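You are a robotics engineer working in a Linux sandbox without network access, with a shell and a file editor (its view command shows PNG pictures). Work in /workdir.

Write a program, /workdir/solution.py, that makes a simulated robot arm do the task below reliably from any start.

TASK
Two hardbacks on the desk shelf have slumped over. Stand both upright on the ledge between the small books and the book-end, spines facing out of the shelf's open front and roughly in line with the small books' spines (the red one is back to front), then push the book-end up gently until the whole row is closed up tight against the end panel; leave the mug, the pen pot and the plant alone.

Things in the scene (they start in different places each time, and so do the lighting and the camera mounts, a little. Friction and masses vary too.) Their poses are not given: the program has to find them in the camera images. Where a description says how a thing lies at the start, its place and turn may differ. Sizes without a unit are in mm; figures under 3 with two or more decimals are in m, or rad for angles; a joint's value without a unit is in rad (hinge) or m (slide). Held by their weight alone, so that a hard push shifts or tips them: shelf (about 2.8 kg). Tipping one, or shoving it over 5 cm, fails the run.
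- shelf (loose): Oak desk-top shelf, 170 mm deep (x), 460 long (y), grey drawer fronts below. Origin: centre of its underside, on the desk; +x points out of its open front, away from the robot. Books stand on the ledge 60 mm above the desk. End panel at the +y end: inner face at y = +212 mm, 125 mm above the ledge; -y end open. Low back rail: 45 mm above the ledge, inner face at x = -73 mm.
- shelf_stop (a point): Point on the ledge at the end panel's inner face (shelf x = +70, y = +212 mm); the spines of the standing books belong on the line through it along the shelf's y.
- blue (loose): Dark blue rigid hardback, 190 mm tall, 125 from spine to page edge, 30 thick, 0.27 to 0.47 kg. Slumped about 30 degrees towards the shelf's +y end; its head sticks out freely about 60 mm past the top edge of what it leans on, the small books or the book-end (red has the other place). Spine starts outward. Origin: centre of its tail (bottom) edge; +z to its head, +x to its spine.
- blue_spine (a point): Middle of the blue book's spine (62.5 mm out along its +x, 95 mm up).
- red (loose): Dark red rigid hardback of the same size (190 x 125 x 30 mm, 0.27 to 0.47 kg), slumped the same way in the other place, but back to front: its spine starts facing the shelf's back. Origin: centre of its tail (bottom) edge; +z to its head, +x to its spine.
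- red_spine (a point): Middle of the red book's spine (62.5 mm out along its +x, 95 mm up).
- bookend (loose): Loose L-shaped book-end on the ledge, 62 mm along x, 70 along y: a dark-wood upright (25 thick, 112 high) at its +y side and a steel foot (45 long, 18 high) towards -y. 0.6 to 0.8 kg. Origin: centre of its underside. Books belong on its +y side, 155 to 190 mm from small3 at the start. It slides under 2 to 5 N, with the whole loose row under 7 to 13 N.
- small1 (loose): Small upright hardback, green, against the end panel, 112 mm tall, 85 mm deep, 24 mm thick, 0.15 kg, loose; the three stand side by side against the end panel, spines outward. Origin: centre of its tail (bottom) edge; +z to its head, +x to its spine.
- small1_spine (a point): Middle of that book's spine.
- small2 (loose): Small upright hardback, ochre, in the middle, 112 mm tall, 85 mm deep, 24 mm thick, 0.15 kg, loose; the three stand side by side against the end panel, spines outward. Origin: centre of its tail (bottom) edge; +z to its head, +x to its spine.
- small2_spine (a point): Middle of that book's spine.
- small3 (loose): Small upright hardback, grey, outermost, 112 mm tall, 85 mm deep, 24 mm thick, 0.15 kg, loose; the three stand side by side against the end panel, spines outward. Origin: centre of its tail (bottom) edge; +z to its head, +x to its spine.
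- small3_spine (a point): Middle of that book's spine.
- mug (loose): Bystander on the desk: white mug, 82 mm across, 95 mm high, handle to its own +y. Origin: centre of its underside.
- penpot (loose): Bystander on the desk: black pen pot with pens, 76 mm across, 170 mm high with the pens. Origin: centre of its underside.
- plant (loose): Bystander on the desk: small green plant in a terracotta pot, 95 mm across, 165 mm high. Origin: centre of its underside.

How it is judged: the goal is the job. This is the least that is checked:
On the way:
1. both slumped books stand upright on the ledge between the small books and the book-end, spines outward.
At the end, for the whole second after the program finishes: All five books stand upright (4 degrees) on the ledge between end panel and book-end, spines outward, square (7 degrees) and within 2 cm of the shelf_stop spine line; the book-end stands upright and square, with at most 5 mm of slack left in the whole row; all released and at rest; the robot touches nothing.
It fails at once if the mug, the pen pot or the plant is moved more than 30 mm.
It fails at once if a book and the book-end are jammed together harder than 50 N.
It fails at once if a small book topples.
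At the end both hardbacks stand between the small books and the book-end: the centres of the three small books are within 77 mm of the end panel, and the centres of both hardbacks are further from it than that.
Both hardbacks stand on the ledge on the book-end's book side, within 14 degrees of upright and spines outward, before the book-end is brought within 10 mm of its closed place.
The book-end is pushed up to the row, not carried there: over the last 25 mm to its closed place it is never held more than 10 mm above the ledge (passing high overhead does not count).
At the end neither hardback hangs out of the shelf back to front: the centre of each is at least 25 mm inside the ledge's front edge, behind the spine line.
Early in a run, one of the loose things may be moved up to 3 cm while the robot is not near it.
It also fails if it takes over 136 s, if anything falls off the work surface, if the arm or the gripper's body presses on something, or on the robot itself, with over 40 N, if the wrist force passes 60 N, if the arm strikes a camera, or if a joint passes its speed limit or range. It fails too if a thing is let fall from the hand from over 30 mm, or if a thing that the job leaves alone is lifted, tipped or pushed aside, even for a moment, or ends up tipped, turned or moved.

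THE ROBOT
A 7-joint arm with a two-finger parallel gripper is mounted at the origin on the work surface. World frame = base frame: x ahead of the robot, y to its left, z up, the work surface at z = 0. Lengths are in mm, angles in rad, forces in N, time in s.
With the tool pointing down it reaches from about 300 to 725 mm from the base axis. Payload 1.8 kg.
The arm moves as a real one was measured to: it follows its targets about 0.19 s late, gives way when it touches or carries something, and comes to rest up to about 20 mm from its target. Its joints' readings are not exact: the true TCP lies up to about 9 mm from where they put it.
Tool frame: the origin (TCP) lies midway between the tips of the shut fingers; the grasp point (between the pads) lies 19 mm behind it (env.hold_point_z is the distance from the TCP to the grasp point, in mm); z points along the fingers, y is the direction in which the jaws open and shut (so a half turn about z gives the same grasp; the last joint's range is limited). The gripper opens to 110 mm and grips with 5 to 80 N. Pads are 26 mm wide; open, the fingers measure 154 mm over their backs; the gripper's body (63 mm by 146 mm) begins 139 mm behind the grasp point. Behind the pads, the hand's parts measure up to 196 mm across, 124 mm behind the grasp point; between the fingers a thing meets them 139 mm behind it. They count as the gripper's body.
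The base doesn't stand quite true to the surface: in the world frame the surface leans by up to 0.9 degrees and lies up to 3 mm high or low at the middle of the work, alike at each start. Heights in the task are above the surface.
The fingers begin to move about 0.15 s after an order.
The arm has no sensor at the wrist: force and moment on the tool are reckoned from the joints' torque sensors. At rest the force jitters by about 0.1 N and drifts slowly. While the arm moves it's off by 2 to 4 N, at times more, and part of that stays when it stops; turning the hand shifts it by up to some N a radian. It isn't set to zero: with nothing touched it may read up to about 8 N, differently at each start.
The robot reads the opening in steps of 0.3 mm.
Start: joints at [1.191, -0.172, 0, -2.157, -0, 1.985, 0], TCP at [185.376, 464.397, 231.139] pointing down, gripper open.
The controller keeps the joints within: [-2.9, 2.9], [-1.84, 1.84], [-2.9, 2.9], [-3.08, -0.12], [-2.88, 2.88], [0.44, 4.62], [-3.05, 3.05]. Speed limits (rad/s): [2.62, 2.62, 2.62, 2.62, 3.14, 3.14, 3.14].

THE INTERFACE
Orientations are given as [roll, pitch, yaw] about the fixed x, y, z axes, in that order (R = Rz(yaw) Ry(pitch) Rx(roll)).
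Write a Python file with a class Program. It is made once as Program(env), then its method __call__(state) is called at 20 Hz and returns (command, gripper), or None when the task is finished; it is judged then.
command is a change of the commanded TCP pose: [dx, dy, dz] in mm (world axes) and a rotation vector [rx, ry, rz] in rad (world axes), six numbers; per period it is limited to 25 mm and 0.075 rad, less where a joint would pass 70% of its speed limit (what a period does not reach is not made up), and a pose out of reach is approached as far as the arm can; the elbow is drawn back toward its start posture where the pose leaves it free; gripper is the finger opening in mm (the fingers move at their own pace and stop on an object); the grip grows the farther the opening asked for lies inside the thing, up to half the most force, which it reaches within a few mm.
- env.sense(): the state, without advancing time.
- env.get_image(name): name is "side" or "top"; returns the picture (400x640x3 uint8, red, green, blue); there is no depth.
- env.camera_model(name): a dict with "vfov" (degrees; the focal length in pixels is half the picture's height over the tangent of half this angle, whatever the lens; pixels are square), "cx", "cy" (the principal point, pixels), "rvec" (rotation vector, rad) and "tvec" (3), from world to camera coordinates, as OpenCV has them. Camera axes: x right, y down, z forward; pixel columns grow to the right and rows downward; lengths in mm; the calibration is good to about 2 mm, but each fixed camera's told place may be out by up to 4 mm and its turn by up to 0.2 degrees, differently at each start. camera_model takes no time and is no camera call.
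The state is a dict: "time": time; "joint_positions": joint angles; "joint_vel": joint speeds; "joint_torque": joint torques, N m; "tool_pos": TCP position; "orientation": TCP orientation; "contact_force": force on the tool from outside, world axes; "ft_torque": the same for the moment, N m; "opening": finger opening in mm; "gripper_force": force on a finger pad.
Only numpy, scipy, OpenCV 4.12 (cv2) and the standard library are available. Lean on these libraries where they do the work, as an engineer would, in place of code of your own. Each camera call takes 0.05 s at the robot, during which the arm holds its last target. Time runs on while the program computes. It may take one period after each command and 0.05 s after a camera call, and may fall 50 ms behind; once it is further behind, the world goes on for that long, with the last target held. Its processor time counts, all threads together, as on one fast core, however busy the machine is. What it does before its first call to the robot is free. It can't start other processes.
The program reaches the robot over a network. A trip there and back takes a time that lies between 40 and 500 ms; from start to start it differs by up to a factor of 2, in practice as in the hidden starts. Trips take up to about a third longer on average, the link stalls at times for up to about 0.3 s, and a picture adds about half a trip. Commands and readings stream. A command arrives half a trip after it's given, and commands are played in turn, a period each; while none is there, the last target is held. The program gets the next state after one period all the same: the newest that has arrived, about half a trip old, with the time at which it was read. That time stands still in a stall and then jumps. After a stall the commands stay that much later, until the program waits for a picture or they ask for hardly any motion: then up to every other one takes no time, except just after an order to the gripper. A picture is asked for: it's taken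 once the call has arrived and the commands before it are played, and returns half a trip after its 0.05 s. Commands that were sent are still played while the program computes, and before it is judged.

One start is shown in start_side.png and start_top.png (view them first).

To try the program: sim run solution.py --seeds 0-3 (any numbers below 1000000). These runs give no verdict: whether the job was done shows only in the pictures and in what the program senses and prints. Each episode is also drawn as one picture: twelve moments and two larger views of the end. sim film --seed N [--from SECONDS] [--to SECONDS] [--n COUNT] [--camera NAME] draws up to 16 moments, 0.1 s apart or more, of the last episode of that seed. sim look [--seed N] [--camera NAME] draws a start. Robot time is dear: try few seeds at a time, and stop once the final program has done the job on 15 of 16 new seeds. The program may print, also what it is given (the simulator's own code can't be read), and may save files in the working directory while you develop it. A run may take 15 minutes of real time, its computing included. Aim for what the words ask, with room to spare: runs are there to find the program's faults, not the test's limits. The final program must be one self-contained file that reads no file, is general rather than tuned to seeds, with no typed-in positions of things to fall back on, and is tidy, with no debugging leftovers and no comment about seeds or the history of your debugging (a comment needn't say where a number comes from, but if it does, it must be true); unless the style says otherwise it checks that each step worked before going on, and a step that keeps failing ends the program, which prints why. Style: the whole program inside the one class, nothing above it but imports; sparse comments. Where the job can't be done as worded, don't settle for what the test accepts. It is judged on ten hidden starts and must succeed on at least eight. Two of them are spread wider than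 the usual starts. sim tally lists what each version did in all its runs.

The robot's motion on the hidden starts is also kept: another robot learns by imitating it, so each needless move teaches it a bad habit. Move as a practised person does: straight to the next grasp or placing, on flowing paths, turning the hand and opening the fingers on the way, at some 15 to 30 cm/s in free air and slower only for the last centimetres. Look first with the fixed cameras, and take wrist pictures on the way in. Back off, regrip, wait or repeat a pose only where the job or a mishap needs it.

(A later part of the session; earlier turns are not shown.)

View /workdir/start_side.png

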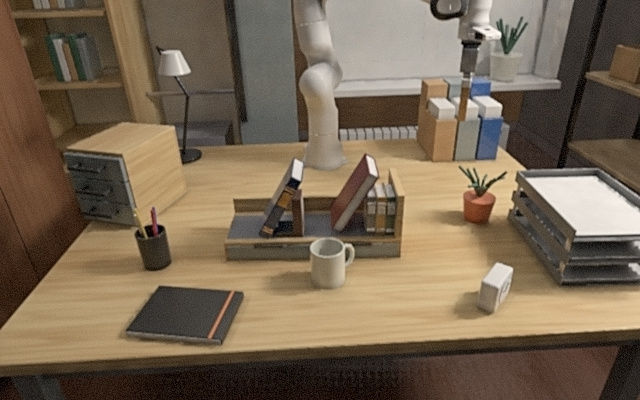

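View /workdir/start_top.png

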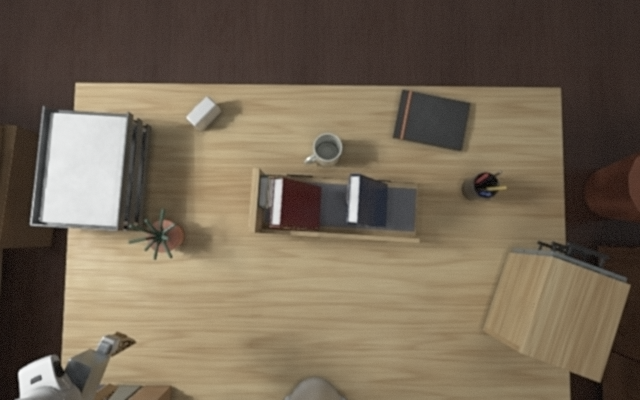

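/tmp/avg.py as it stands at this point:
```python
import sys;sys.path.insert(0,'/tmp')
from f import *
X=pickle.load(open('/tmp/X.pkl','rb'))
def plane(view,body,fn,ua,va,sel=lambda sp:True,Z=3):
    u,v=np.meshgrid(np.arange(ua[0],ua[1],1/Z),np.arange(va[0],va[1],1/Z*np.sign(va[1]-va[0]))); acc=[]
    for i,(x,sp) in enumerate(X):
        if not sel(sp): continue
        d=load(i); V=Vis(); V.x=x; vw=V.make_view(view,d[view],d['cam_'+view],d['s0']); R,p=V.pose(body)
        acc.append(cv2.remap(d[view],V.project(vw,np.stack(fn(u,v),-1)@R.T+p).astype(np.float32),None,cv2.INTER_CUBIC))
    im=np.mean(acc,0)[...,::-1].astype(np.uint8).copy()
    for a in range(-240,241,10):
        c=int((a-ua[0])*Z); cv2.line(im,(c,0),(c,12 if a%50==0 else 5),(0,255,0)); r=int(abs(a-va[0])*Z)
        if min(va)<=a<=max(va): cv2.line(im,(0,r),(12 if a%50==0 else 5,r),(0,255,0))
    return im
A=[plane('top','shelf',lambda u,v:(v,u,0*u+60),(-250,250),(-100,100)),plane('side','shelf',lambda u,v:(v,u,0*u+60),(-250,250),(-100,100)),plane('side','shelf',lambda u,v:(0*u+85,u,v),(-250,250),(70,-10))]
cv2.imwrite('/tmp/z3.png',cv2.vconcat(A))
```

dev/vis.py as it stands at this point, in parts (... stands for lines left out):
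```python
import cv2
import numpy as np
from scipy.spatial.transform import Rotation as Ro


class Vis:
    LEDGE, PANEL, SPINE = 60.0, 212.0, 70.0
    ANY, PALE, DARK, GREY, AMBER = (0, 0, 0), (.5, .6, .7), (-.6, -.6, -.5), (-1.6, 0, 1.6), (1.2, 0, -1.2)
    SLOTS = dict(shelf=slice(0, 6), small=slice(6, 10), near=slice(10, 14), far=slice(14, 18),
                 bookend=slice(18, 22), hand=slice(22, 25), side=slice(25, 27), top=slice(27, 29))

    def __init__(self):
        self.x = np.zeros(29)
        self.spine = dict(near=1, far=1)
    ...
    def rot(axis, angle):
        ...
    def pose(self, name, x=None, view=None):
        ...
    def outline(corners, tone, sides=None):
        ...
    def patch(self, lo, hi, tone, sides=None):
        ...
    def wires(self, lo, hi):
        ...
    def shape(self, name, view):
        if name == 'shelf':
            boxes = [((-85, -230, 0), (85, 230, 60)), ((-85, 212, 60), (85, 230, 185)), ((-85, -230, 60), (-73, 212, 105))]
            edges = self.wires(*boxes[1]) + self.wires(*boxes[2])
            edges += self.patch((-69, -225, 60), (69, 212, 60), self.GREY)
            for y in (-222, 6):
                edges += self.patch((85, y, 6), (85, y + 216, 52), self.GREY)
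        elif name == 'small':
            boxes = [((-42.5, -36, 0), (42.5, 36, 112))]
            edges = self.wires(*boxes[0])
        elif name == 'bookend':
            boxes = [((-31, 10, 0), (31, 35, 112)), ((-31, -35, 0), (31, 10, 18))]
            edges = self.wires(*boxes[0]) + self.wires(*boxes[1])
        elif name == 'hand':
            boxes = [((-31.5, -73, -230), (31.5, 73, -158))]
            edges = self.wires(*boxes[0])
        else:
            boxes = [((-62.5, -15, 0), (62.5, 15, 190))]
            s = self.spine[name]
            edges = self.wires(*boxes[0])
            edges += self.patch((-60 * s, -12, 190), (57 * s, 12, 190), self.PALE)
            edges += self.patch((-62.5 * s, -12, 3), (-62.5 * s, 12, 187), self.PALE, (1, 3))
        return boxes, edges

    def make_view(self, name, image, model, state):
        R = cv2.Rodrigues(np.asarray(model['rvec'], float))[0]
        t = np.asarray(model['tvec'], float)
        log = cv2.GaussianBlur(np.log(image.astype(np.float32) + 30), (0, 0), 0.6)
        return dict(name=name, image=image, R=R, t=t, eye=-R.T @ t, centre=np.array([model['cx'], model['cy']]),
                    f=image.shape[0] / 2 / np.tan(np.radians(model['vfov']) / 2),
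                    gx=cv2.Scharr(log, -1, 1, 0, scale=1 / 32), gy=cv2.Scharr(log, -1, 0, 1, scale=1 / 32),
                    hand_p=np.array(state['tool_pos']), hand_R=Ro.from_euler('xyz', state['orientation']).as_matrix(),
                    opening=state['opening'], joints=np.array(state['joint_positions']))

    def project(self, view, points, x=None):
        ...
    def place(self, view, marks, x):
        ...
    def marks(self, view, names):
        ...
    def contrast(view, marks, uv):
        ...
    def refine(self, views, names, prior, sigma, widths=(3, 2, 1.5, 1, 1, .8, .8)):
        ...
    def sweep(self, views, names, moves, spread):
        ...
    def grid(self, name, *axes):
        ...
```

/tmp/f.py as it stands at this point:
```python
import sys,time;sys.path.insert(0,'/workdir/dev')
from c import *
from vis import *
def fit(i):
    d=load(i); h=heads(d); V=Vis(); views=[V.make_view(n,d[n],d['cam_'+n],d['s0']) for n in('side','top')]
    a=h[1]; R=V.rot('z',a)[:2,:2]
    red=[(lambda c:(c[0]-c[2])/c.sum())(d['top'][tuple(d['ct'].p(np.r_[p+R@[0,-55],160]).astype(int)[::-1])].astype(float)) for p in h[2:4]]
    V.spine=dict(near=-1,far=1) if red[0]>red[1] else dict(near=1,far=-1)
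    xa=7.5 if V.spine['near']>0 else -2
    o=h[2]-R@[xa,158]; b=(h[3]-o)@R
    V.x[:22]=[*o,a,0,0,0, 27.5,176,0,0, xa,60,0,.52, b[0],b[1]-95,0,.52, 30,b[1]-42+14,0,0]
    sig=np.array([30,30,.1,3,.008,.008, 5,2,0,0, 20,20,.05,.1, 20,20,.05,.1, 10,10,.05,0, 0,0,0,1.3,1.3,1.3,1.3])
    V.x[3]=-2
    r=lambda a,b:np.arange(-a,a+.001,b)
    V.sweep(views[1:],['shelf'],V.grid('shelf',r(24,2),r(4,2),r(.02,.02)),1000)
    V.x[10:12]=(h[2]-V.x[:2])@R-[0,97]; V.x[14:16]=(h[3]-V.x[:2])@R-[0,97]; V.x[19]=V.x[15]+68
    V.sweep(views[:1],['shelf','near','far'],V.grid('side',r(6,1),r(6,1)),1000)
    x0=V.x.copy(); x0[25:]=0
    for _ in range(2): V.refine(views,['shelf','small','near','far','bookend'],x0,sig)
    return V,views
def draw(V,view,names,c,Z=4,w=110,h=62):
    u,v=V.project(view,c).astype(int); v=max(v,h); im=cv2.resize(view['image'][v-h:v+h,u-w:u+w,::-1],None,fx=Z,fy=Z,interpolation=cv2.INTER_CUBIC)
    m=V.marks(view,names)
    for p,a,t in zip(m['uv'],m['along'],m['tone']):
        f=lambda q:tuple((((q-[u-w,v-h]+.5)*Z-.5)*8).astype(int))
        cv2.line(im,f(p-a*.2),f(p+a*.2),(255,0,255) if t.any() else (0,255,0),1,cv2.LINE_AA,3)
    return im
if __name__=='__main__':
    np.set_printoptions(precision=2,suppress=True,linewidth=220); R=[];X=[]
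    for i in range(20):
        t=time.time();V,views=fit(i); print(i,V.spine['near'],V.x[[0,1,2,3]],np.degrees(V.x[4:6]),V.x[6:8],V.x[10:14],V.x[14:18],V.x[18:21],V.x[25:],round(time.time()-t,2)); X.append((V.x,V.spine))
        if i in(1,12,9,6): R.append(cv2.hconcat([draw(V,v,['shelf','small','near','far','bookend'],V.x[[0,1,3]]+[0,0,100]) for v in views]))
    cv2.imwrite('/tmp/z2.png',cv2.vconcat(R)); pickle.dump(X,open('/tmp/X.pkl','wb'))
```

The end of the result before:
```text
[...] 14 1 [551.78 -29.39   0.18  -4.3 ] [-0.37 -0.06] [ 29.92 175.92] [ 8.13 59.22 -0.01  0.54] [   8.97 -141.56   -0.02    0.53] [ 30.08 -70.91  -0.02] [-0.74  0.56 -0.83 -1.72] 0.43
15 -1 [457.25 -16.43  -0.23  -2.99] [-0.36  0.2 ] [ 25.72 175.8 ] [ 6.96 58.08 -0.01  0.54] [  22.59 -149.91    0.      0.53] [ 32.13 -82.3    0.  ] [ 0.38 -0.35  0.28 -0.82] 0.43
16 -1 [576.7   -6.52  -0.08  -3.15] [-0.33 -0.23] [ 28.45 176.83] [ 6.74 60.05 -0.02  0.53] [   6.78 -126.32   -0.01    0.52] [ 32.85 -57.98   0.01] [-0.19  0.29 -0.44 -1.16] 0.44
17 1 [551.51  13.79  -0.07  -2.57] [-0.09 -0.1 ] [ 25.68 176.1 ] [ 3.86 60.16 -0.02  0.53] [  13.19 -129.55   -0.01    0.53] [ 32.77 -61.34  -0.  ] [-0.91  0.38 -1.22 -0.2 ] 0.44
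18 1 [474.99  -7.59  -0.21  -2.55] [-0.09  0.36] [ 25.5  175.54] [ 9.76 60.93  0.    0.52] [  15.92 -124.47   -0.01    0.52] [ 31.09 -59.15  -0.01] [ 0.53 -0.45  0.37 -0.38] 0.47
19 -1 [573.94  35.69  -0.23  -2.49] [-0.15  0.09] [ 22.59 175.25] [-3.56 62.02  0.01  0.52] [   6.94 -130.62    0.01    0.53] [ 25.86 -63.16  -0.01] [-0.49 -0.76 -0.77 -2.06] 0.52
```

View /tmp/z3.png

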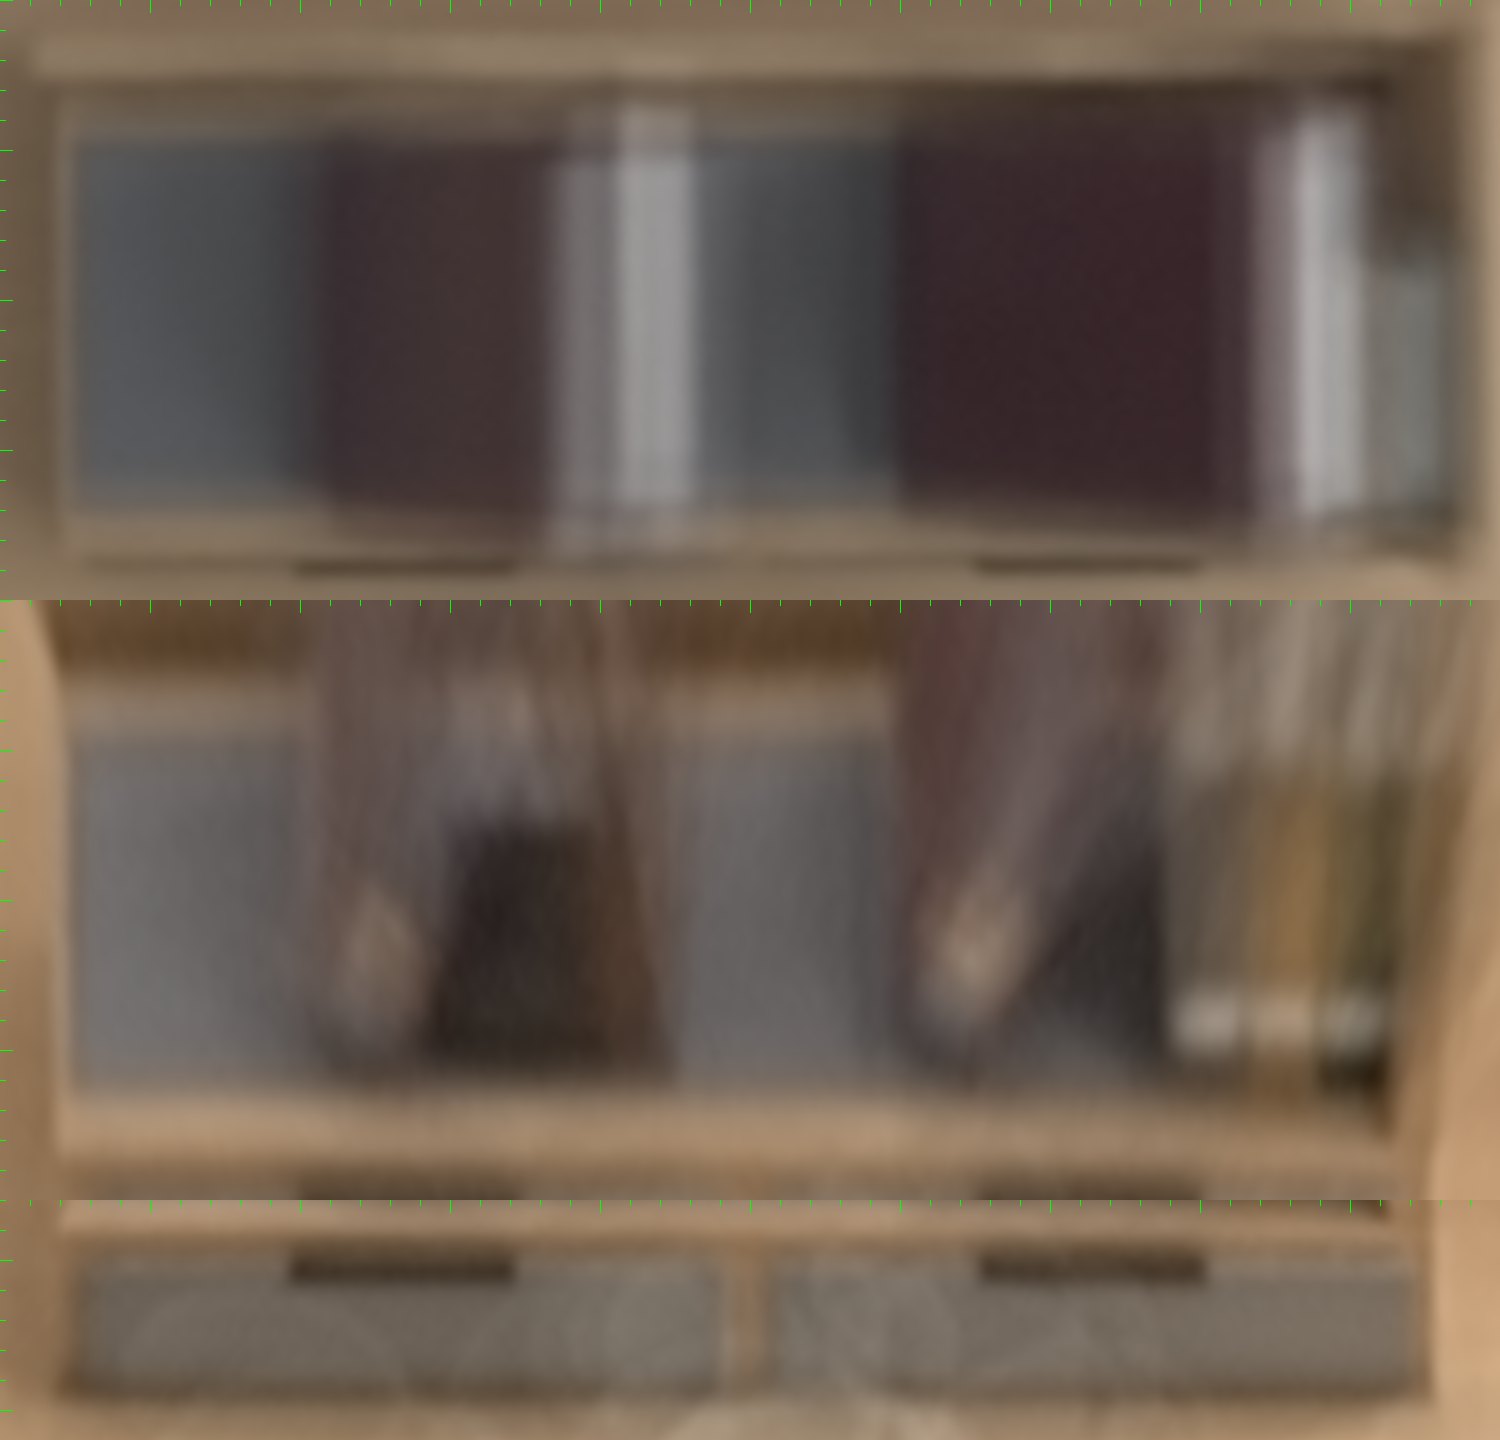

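```bash
cd /workdir; sed -i 's/(-69, -225, 60), (69, 212, 60)/(-56, -225, 60), (68, 212, 60)/' dev/vis.py
python3 - <<'E'
s=open('/workdir/dev/vis.py').read()
s=s.replace("""            for y in (-222, 6):
                edges += self.patch((85, y, 6), (85, y + 216, 52), self.GREY)
""","""            for y in (-115, 115):
                edges += self.patch((85, y - 108, 6), (85, y + 108, 50), self.GREY)
                edges += self.patch((86, y - 37, 42), (86, y + 37, 52), self.DARK)
""")
open('/workdir/dev/vis.py','w').write(s)
s=open('/tmp/f.py').read()
s=s.replace("R=[];X=[]","R=[];X=[];E={}").replace("        if i in(1,12","""        for vw,(m,r,w) in zip(views,V.dbg):
            for b,k,rr,ww,n,t in zip(m['body'],m['id'],r,w,m['normal'],m['local']): E.setdefault((vw['name'],str(b)+(str(V.spine[b]) if b in V.spine else ''),int(k)),[]).append((rr,ww,*n,*t))
        if i in(1,12""")
s+="""    for k in sorted(E):
        e=np.array(E[k])
        if e[:,1].sum()>12 and k[1][:3]!='far': print(k,len(e),'w %.2f r %.2f'%(e[:,1].mean(),e[:,0]@e[:,1]/e[:,1].sum()),e[:,2:4].mean(0).round(1),e[:,4:].mean(0).round())
"""
open('/tmp/f.py','w').write(s)
E
python3 /tmp/f.py; python3 /tmp/avg.py
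```

View /tmp/z3.png

```text
0 -1 [514.77  45.57  -0.25  -2.16] [-0.18  0.01] [ 28.06 175.93] [17.49 59.73 -0.01  0.53] [  -1.96 -132.45    0.01    0.53] [ 23.08 -62.53  -0.01] [-0.19 -0.73 -0.46 -2.13] 0.52
1 -1 [559.9  127.86   0.22  -5.16] [-0.24 -0.09] [ 28.18 173.31] [-0.11 60.25 -0.04  0.53] [   7.42 -141.54   -0.01    0.52] [ 30.56 -73.42   0.  ] [-0.59  0.26 -1.18 -0.81] 0.48
2 1 [552.72 -32.03  -0.21  -4.28] [ 0.02 -0.29] [ 28.49 176.01] [ 9.84 59.65 -0.01  0.53] [   8.54 -139.09   -0.01    0.53] [ 31.59 -70.37  -0.01] [ 0.15  1.06 -0.02 -1.55] 0.45
3 1 [461.28 -35.37   0.04  -3.84] [-0.35 -0.02] [ 25.93 176.1 ] [-1.25 61.11 -0.02  0.52] [   7.33 -131.76   -0.01    0.53] [ 26.09 -65.61  -0.01] [ 1.    0.06  0.72 -1.39] 0.44
4 -1 [517.26  58.61  -0.22  -3.52] [-0.05  0.01] [ 26.38 176.04] [15.19 60.03 -0.01  0.53] [  15.05 -125.06   -0.      0.53] [ 34.48 -56.67  -0.02] [-0.23 -0.03 -0.53 -0.84] 0.44
5 1 [505.94 145.93  -0.11  -4.04] [-0.21 -0.08] [ 23.39 176.23] [ 1.09 60.13  0.01  0.53] [  11.47 -127.55   -0.01    0.52] [ 32.43 -59.14  -0.02] [-0.14  0.   -0.5  -1.12] 0.46
6 1 [ 501.57 -136.67   -0.07   -2.53] [-0.51 -0.11] [ 28.72 176.66] [-0.47 60.6  -0.02  0.53] [  17.8  -130.32   -0.      0.53] [ 34.96 -61.64  -0.  ] [ 1.13  0.44  0.88 -1.37] 0.47
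7 1 [491.06  70.74  -0.14  -2.72] [-0.15 -0.06] [ 28.11 176.36] [12.58 60.29 -0.01  0.53] [  12.8  -136.95   -0.01    0.52] [ 27.46 -70.66   0.01] [ 0.21 -0.16 -0.01 -0.73] 0.45
8 -1 [492.45  60.     0.14  -2.76] [-0.27  0.14] [ 28.28 175.91] [ 4.11 59.58 -0.01  0.53] [   4.08 -129.59   -0.      0.53] [ 31.34 -63.17  -0.03] [-0.13 -0.51 -0.39 -1.02] 0.44
9 -1 [ 489.35 -103.57    0.14   -2.25] [-0.16 -0.02] [ 28.48 176.69] [ 6.47 59.31 -0.02  0.53] [  17.74 -125.85   -0.01    0.53] [ 30.36 -57.22  -0.03] [-0.62 -0.29 -0.69 -1.9 ] 0.44
10 -1 [492.96  30.29  -0.19  -1.04] [ 0.1  -0.01] [ 27.69 175.95] [-3.13 60.55  0.01  0.53] [  10.81 -129.59    0.01    0.53] [ 32.52 -60.36  -0.  ] [ 1.09 -1.7   0.79 -1.78] 0.46
11 -1 [476.88  45.89  -0.24  -3.3 ] [-0.33 -0.11] [ 24.46 176.81] [ 4.04 59.53 -0.01  0.53] [   3.29 -146.78   -0.01    0.52] [ 23.61 -78.99  -0.01] [-0.13 -0.27 -0.36 -0.95] 0.44
12 1 [576.91 -40.6   -0.16  -1.91] [-0.3  -0.19] [ 24.68 175.53] [-0.59 60.85 -0.    0.52] [  -2.24 -139.84    0.      0.53] [ 22.02 -71.91   0.01] [-0.67 -0.81 -0.41 -1.18] 0.47
13 -1 [485.62  51.    -0.12  -1.82] [-0.43 -0.18] [ 22.54 176.11] [ 0.34 58.9  -0.01  0.54] [   5.77 -129.64   -0.01    0.52] [ 30.73 -62.12   0.02] [-0.08 -1.46 -0.35 -2.34] 0.44
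14 1 [552.17 -29.21   0.18  -4.15] [-0.37 -0.08] [ 29.58 175.86] [ 7.81 59.2  -0.01  0.53] [   8.64 -141.64   -0.02    0.53] [ 29.49 -70.9   -0.02] [-0.74  0.65 -0.8  -1.64] 0.46
15 -1 [457.   -16.6   -0.23  -3.05] [-0.46  0.09] [ 25.71 175.79] [ 7.03 58.15 -0.01  0.54] [  22.83 -150.12    0.      0.53] [ 32.43 -82.2    0.  ] [ 0.37 -0.3   0.29 -1.02] 0.45
16 -1 [577.01  -6.76  -0.08  -2.71] [-0.34 -0.15] [ 28.33 176.9 ] [ 6.66 60.1  -0.02  0.53] [   6.6  -126.08   -0.01    0.52] [ 32.74 -57.79   0.01] [-0.2   0.41 -0.46 -0.99] 0.31
17 1 [549.94  13.71  -0.07  -2.85] [-0.2 -0.1] [ 26.19 176.2 ] [ 4.6  59.98 -0.02  0.53] [  13.6  -129.79   -0.01    0.53] [ 34.9  -61.56   0.  ] [-0.85  0.18 -1.19 -0.7 ] 0.34
18 1 [474.01  -7.78  -0.21  -2.64] [-0.23  0.17] [ 26.35 175.55] [10.05 60.96 -0.    0.52] [  16.66 -124.41   -0.01    0.52] [ 32.39 -59.02  -0.01] [ 0.53 -0.4   0.43 -0.86] 0.32
19 -1 [564.52  37.43  -0.22  -3.17] [-0.4  -0.14] [ 30.18 175.82] [ 8.22 60.51 -0.01  0.53] [  16.75 -131.64   -0.      0.52] [ 29.42 -63.73  -0.02] [-0.8   0.29 -1.14 -1.76] 0.43
('side', 'bookend', 1) 75 w 0.48 r -0.05 [-1. -0.] [-31.  35.  59.]
('side', 'bookend', 4) 40 w 0.61 r 0.00 [ 0. -1.] [31. 22.  0.]
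('side', 'bookend', 5) 140 w 0.73 r 0.16 [-1. -0.] [31. 35. 56.]
('side', 'bookend', 6) 39 w 0.41 r 0.07 [-0.  1.] [ 31.  23. 112.]
('side', 'bookend', 7) 137 w 0.36 r 0.28 [ 1. -0.] [31. 10. 55.]
('side', 'bookend', 11) 75 w 0.38 r 0.00 [0.  0.3] [  1.  35. 112.]
('side', 'bookend', 16) 60 w 0.67 r 0.10 [ 0. -1.] [ 31. -12.   0.]
('side', 'bookend', 18) 60 w 0.28 r -0.12 [-0.  1.] [ 31. -12.  18.]
('side', 'near-1', 3) 132 w 0.46 r 0.31 [0.8 0.6] [-62. -15.  95.]
('side', 'near-1', 5) 132 w 0.31 r 0.12 [-0.8 -0.6] [62. 15. 95.]
('side', 'near-1', 7) 132 w 0.21 r 0.34 [0.8 0.6] [ 62. -15.  95.]
('side', 'near-1', 8) 88 w 0.17 r 0.23 [ 1. -0.] [  0. -15.   0.]
('side', 'near-1', 9) 88 w 0.20 r -0.37 [-0.9  0.2] [  0. -15. 190.]
('side', 'near-1', 11) 88 w 0.15 r 0.42 [-0.9  0.2] [  0.  15. 190.]
('side', 'near-1', 12) 70 w 0.39 r -0.21 [ 1.  -0.1] [  1. -12. 190.]
('side', 'near-1', 14) 70 w 0.42 r 0.01 [-1.   0.1] [  1.  12. 190.]
('side', 'near-1', 16) 132 w 0.51 r 0.08 [-0.8 -0.6] [62. 12. 95.]
('side', 'near-1', 17) 132 w 0.62 r 0.03 [0.8 0.6] [ 62. -12.  95.]
('side', 'near1', 3) 108 w 0.44 r 0.31 [0.8 0.6] [-62. -15.  95.]
('side', 'near1', 5) 108 w 0.51 r -0.03 [-0.8 -0.6] [62. 15. 95.]
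('side', 'near1', 6) 18 w 0.90 r -0.02 [-0.5  0.9] [ 62.   0. 190.]
('side', 'near1', 7) 108 w 0.44 r -0.00 [0.8 0.6] [ 62. -15.  95.]
('side', 'near1', 8) 72 w 0.20 r 0.17 [ 1. -0.] [  0. -15.   0.]
('side', 'near1', 9) 72 w 0.19 r -0.41 [-0.9  0.2] [  0. -15. 190.]
('side', 'near1', 11) 72 w 0.18 r 0.31 [-0.9  0.2] [  0.  15. 190.]
('side', 'near1', 12) 63 w 0.43 r -0.10 [ 0.9 -0.2] [ -1. -12. 190.]
('side', 'near1', 14) 63 w 0.35 r 0.08 [-0.9  0.2] [ -1.  12. 190.]
('side', 'shelf', 3) 52 w 0.42 r 0.07 [1.  0.1] [-85. 212. 162.]
('side', 'shelf', 5) 160 w 0.28 r 0.42 [-1.  -0.1] [ 85. 230. 122.]
('side', 'shelf', 6) 20 w 0.65 r -0.00 [-0.  1.] [ 85. 221. 185.]
('side', 'shelf', 7) 160 w 0.60 r -0.16 [1.  0.1] [ 85. 212. 122.]
('side', 'shelf', 9) 215 w 0.35 r -0.12 [-0.9  0.3] [  1. 212. 185.]
('side', 'shelf', 11) 220 w 0.13 r -0.27 [-0.9  0.3] [  0. 230. 185.]
('side', 'shelf', 14) 270 w 0.08 r 0.32 [-0.  1.] [-85. -79. 105.]
('side', 'shelf', 16) 249 w 0.54 r 0.17 [ 0. -1.] [-73. -72.  60.]
('side', 'shelf', 18) 264 w 0.68 r 0.06 [-0.  1.] [-73. -81. 105.]
('side', 'shelf', 19) 60 w 0.51 r -0.22 [ 1.  -0.1] [ -73. -230.   82.]
('side', 'shelf', 24) 160 w 0.17 r 0.13 [0.9 0.3] [   6. -225.   60.]
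('side', 'shelf', 25) 465 w 0.12 r 0.37 [ 0. -1.] [ 68. -29.  60.]
('side', 'shelf', 27) 248 w 0.10 r 0.19 [-0.  1.] [-56. -63.  60.]
('side', 'shelf', 28) 280 w 0.17 r 0.45 [ 0. -1.] [  85. -115.    6.]
('side', 'shelf', 30) 280 w 0.29 r 0.09 [-0.  1.] [  85. -115.   50.]
('side', 'shelf', 31) 60 w 0.29 r 0.11 [ 1.  -0.1] [  85. -223.   28.]
('side', 'shelf', 32) 100 w 0.73 r -0.08 [ 0. -1.] [  86. -115.   42.]
('side', 'shelf', 34) 100 w 0.38 r -0.03 [-0.  1.] [  86. -115.   52.]
('side', 'shelf', 36) 280 w 0.17 r 0.37 [ 0. -1.] [ 85. 115.   6.]
('side', 'shelf', 38) 280 w 0.24 r 0.16 [-0.  1.] [ 85. 115.  50.]
('side', 'shelf', 39) 60 w 0.21 r 0.16 [1. 0.] [85.  7. 28.]
('side', 'shelf', 40) 100 w 0.64 r -0.06 [ 0. -1.] [ 86. 115.  42.]
('side', 'shelf', 42) 100 w 0.47 r -0.06 [-0.  1.] [ 86. 115.  52.]
('side', 'small', 3) 54 w 0.33 r -0.09 [1.  0.1] [-42. -36.  30.]
('side', 'small', 4) 80 w 0.43 r 0.06 [ 0. -1.] [42.  0.  0.]
('side', 'small', 6) 80 w 0.65 r -0.13 [-0.  1.] [ 42.   0. 112.]
('side', 'small', 7) 140 w 0.50 r -0.03 [1.  0.1] [ 42. -36.  56.]
('side', 'small', 8) 85 w 0.25 r 0.06 [ 0.8 -0.2] [  0. -36.   0.]
('top', 'near-1', 3) 132 w 0.25 r 0.10 [ 0.  -0.6] [-62. -15.  95.]
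('top', 'near-1', 7) 132 w 0.38 r 0.15 [-0.2  1. ] [ 62. -15.  95.]
('top', 'near-1', 8) 88 w 0.37 r 0.06 [-1.  -0.1] [  0. -15.   0.]
('top', 'near-1', 9) 88 w 0.42 r -0.51 [1.  0.1] [  0. -15. 190.]
('top', 'near-1', 11) 88 w 0.19 r 0.77 [1.  0.1] [  0.  15. 190.]
('top', 'near-1', 12) 77 w 0.69 r -0.24 [-1.  -0.1] [  1. -12. 190.]
('top', 'near-1', 14) 77 w 0.82 r 0.06 [1.  0.1] [  1.  12. 190.]
('top', 'near1', 3) 108 w 0.21 r 0.07 [-0.1 -0.6] [-62. -15.  95.]
('top', 'near1', 7) 108 w 0.34 r 0.19 [-0.2  1. ] [ 62. -15.  95.]
('top', 'near1', 8) 72 w 0.50 r -0.03 [-1.  -0.1] [  0. -15.   0.]
('top', 'near1', 9) 72 w 0.38 r -0.53 [1.  0.1] [  0. -15. 190.]
('top', 'near1', 11) 72 w 0.17 r 0.78 [1.  0.1] [  0.  15. 190.]
('top', 'near1', 12) 63 w 0.72 r -0.23 [-1.  -0.1] [ -1. -12. 190.]
('top', 'near1', 14) 63 w 0.75 r 0.08 [1.  0.1] [ -1.  12. 190.]
('top', 'shelf', 8) 72 w 0.19 r 0.03 [-1.  -0.1] [-25. 212.  60.]
('top', 'shelf', 9) 220 w 0.85 r -0.07 [1.  0.1] [  0. 212. 185.]
('top', 'shelf', 11) 220 w 0.38 r -0.25 [1.  0.1] [  0. 230. 185.]
('top', 'shelf', 12) 28 w 0.57 r 0.11 [-0.2 -1. ] [-85.  -9.  60.]
('top', 'shelf', 14) 560 w 0.45 r 0.04 [ 0.1 -0.9] [-85.  -9. 105.]
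('top', 'shelf', 16) 481 w 0.44 r 0.32 [-0.1  0.9] [-73. -15.  60.]
('top', 'shelf', 18) 551 w 0.60 r 0.18 [ 0.1 -0.7] [-73. -11. 105.]
('top', 'shelf', 24) 160 w 0.26 r -0.08 [-1.  -0.1] [   6. -225.   60.]
('top', 'shelf', 25) 225 w 0.31 r -0.15 [-0.1  1. ] [ 68. -63.  60.]
('top', 'shelf', 27) 346 w 0.07 r 0.44 [ 0.1 -1. ] [-56. -44.  60.]
('top', 'small', 6) 49 w 0.31 r -0.06 [-0.1  1. ] [ 42.  11. 112.]
```

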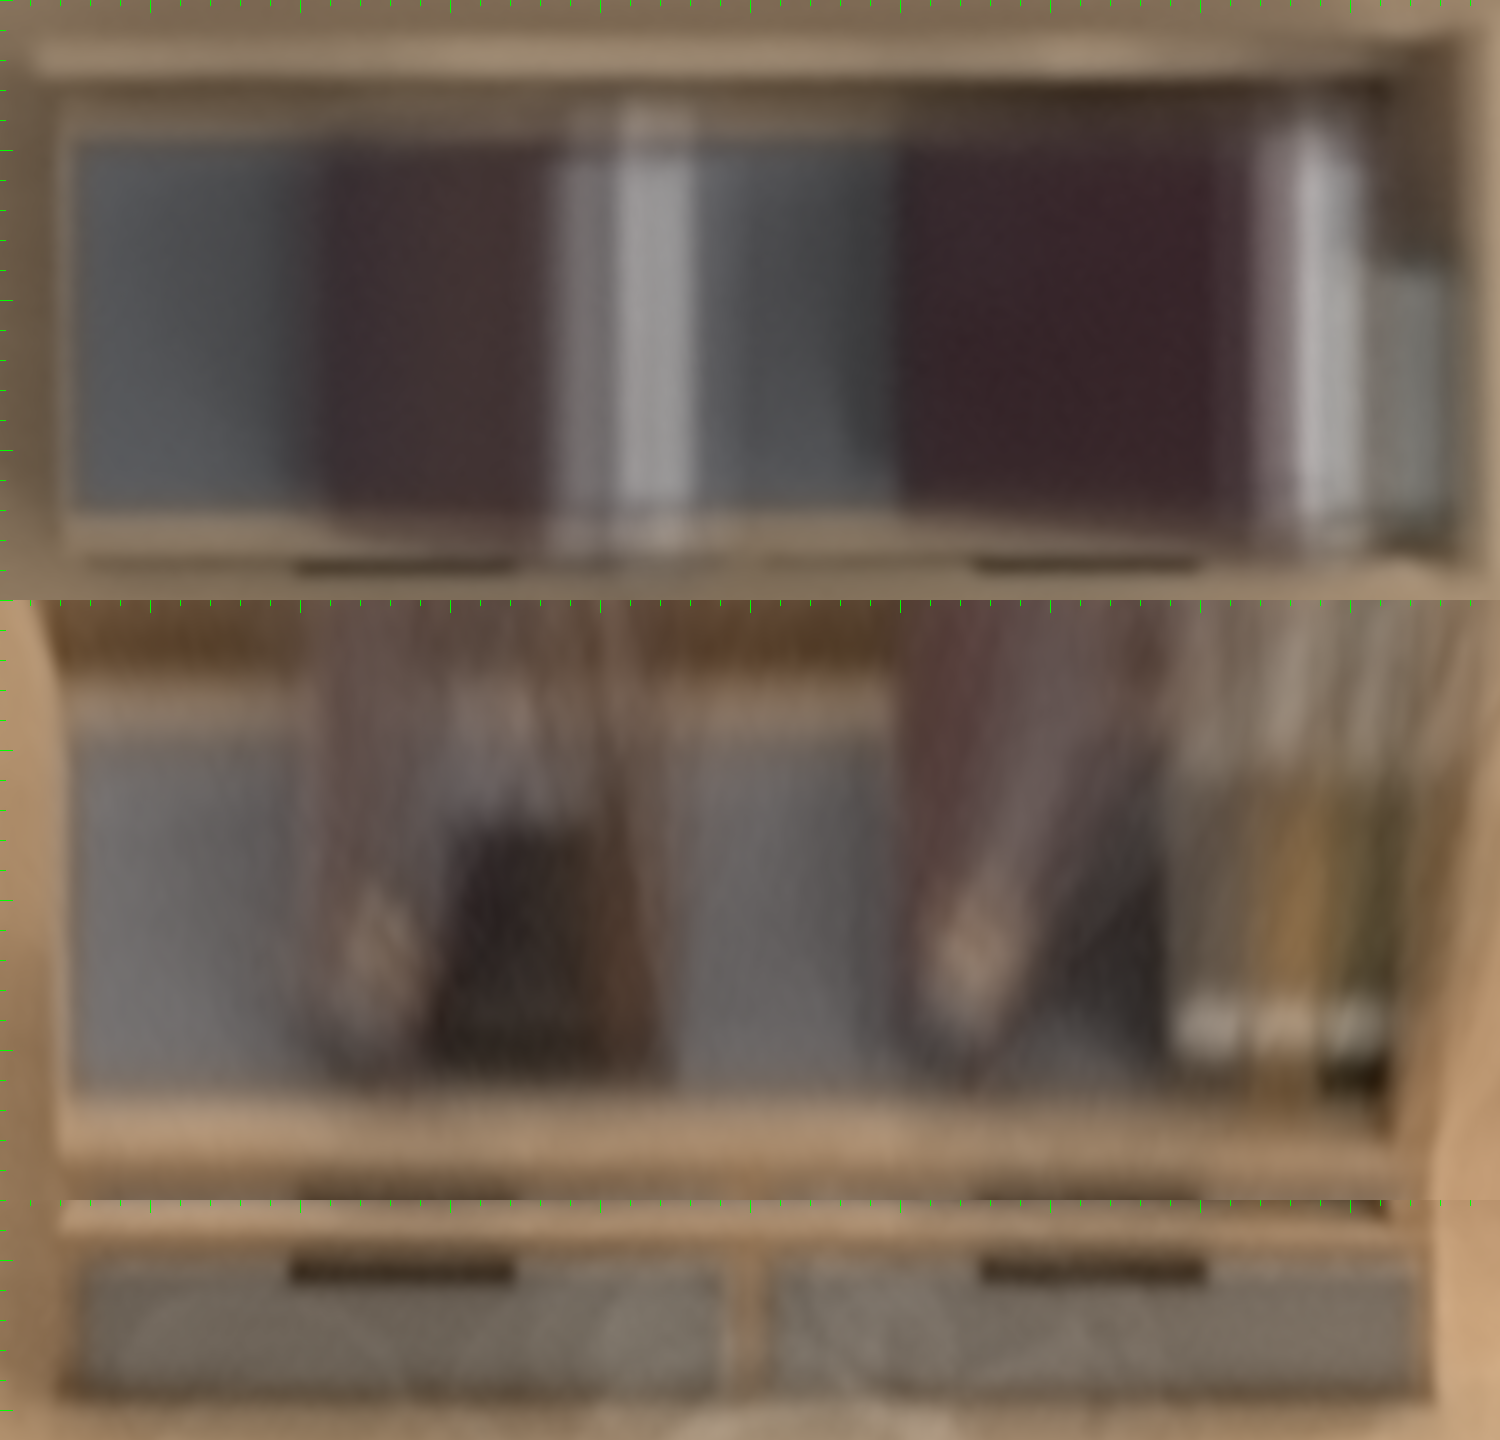

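```bash
cd /workdir; python3 - <<'E'
s=open('/workdir/dev/vis.py').read()
s=s.replace("""        log = cv2.GaussianBlur(np.log(image.astype(np.float32) + 30), (0, 0), 0.6)
""","""        fine = cv2.GaussianBlur(image.astype(np.float32), (0, 0), 0.6)
        level = cv2.GaussianBlur(fine, (0, 0), 3) + 30
""").replace("cv2.Scharr(log, -1, 1, 0, scale=1 / 32), gy=cv2.Scharr(log, -1, 0, 1, scale=1 / 32)","cv2.Scharr(fine, -1, 1, 0, scale=1 / 32) / level, gy=cv2.Scharr(fine, -1, 0, 1, scale=1 / 32) / level")
s=s.replace("(-56, -225, 60), (68, 212, 60)","(-55, -225, 60), (68, 212, 60)").replace("(-1.6, 0, 1.6)","(-2.5, 0, 2.5)")
s=s.replace("""            edges = self.wires(*boxes[0])
        else:""","""            edges = self.wires(*boxes[0])
            g = view['opening'] / 2
            for s in (-1, 1):
                for x in (-13, 13):
                    edges += self.outline([(x, s * g, 0), (x, s * (g + 3), 0), (x, s * (g + 40), -82), (x, s * (g + 38), -122), (x, s * g, -122)], self.ANY)
        else:""")
open('/workdir/dev/vis.py','w').write(s)
E
python3 /tmp/f.py | head -20
cat > /tmp/h.py <<'E'
import sys;sys.path.insert(0,'/tmp')
from f import *
V,_=fit(3); log,pics=pickle.load(open('/workdir/data/exp3.pkl','rb')); R=[]; r=lambda a,b:np.arange(-a,a+.001,b); P=[]
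for d in pics[1:]:
    views=[V.make_view(n,d[n],d['cam_'+n],d['s_'+n]) for n in('side','top')]
    V.x[22:25]=0; V.sweep(views[:1],['hand'],V.grid('hand',[0],r(21,1.5),r(21,1.5)),1000)
    sig=np.zeros(29); sig[22:25]=8; V.refine(views if len(R) in(0,3) else views[:1],['hand'],V.x.copy(),sig); print(V.x[22:25], views[0]['opening'])
    R.append(cv2.hconcat([draw(V,v,['hand'],v['hand_p']-v['hand_R'][:,2]*110,Z=5,w=80,h=55) for v in views]))
cv2.imwrite('/tmp/z3.png',cv2.vconcat([R[0],R[1],R[3]]))
E
python3 /tmp/h.py
```

View /tmp/z3.png

```text
0 -1 [514.99  45.46  -0.25  -1.77] [-0.22  0.01] [ 32.16 175.87] [17.39 59.36 -0.01  0.53] [  -2.29 -132.66    0.01    0.53] [ 22.65 -62.67  -0.01] [-0.16 -0.63 -0.47 -2.1 ] 0.52
1 -1 [559.63 127.97   0.22  -5.39] [-0.28 -0.08] [ 28.64 173.2 ] [ 0.15 60.22 -0.04  0.53] [   7.47 -141.88   -0.01    0.53] [ 31.33 -73.79   0.  ] [-0.63  0.17 -1.22 -0.92] 0.5
2 1 [553.14 -31.96  -0.21  -3.75] [ 0.02 -0.27] [ 28.65 176.07] [ 9.69 59.47 -0.01  0.53] [   8.51 -139.64   -0.      0.53] [ 32.22 -70.3   -0.01] [ 0.14  1.16 -0.   -1.39] 0.47
3 1 [460.61 -35.32   0.04  -3.51] [-0.37 -0.14] [ 26.09 176.31] [-0.78 60.69 -0.02  0.52] [   7.29 -132.01   -0.01    0.53] [ 27.33 -66.05  -0.  ] [ 1.01  0.18  0.73 -1.77] 0.48
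4 -1 [517.19  58.67  -0.21  -3.46] [-0.14 -0.01] [ 26.03 176.43] [15.39 59.6  -0.01  0.53] [  14.52 -125.23   -0.      0.52] [ 35.46 -56.68  -0.02] [-0.23  0.   -0.48 -0.9 ] 0.41
5 1 [505.82 145.99  -0.11  -4.06] [-0.22 -0.13] [ 23.87 176.11] [ 1.5  59.78  0.01  0.53] [  11.26 -127.81   -0.02    0.52] [ 33.56 -59.36  -0.02] [-0.09 -0.07 -0.48 -1.24] 0.57
6 1 [ 501.04 -136.66   -0.06   -2.31] [-0.56 -0.26] [ 30.56 176.71] [-0.02 60.55 -0.02  0.53] [  18.4  -130.38   -0.      0.53] [ 36.43 -61.63  -0.  ] [ 1.15  0.5   0.95 -1.75] 0.57
7 1 [491.5   70.77  -0.14  -2.3 ] [-0.15 -0.08] [ 28.01 176.41] [12.82 60.11 -0.01  0.53] [  12.57 -137.06   -0.01    0.52] [ 28.89 -71.15   0.03] [ 0.17 -0.07  0.03 -0.71] 0.6
8 -1 [492.37  59.9    0.14  -2.36] [-0.34  0.11] [ 29.18 175.78] [ 4.35 59.34 -0.01  0.53] [   4.14 -129.6    -0.      0.52] [ 33.07 -63.5   -0.03] [-0.15 -0.48 -0.38 -1.12] 0.56
9 -1 [ 489.67 -103.59    0.14   -2.05] [-0.18 -0.07] [ 28.3  176.72] [ 6.7  59.07 -0.02  0.53] [  17.13 -125.94   -0.01    0.53] [ 30.79 -57.17  -0.03] [-0.61 -0.25 -0.69 -1.87] 0.63
10 -1 [493.35  30.38  -0.19  -0.77] [ 0.08 -0.04] [ 27.47 176.2 ] [-3.71 60.36  0.01  0.53] [   9.71 -129.58    0.01    0.53] [ 33.19 -60.56  -0.  ] [ 1.13 -1.76  0.91 -2.01] 0.6
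11 -1 [476.97  45.91  -0.24  -3.2 ] [-0.37 -0.15] [ 24.27 176.31] [ 4.18 59.26 -0.01  0.53] [   3.37 -146.86   -0.01    0.52] [ 23.98 -79.05  -0.01] [-0.13 -0.26 -0.3  -1.02] 0.58
12 1 [576.71 -40.52  -0.16  -1.68] [-0.36 -0.21] [ 25.47 175.64] [-0.28 60.73 -0.    0.52] [  -2.22 -140.09    0.      0.53] [ 21.37 -72.03   0.01] [-0.7  -0.72 -0.38 -1.25] 0.63
13 -1 [485.65  51.03  -0.12  -1.3 ] [-0.5  -0.21] [ 22.73 176.11] [ 0.55 58.68 -0.01  0.54] [   5.65 -129.59   -0.01    0.52] [ 30.04 -62.24   0.02] [-0.09 -1.33 -0.25 -2.42] 0.58
14 1 [552.23 -29.13   0.18  -3.65] [-0.39 -0.09] [ 30.21 175.81] [ 8.06 58.93 -0.01  0.54] [   8.76 -141.92   -0.02    0.53] [ 30.24 -70.96  -0.02] [-0.78  0.74 -0.75 -1.64] 0.48
15 -1 [457.01 -16.49  -0.23  -2.74] [-0.49  0.04] [ 26.19 175.83] [ 7.36 57.9  -0.01  0.54] [  22.58 -150.12    0.      0.53] [ 33.36 -81.98   0.  ] [ 0.34 -0.27  0.36 -1.12] 0.59
16 -1 [576.51  -6.49  -0.08  -2.73] [-0.38 -0.19] [ 28.6  176.36] [ 7.   59.68 -0.02  0.53] [   6.62 -126.47   -0.01    0.53] [ 34.5  -58.09   0.02] [-0.19  0.47 -0.43 -1.18] 0.6
17 1 [550.17  13.67  -0.07  -2.45] [-0.23 -0.08] [ 26.53 176.25] [ 5.03 59.86 -0.02  0.53] [  13.43 -130.01   -0.01    0.53] [ 35.83 -60.73   0.  ] [-0.9   0.15 -1.2  -0.57] 0.52
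18 1 [474.04  -7.72  -0.21  -2.29] [-0.26  0.08] [ 27.08 175.63] [10.21 60.65 -0.    0.52] [  17.08 -124.83   -0.01    0.52] [ 33.14 -59.    -0.01] [ 0.54 -0.33  0.48 -0.99] 0.62
19 -1 [564.52  37.54  -0.22  -3.03] [-0.41 -0.09] [ 30.94 175.93] [ 8.41 59.9  -0.01  0.53] [  16.44 -131.8    -0.      0.52] [ 29.9  -63.86  -0.01] [-0.83  0.33 -1.13 -1.72] 0.55
[-1.59322334  4.49092879 -2.87270712] 59.888000000000005
[-1.36573882  8.09905372  0.41762465] 30.096
[-1.09584402 13.03545692  8.21568645] 0.608
[ 2.35478711  4.90794039 -3.97260662] 59.888000000000005
Exception ignored on flushing sys.stdout:
BrokenPipeError: [Errno 32] Broken pipe
```

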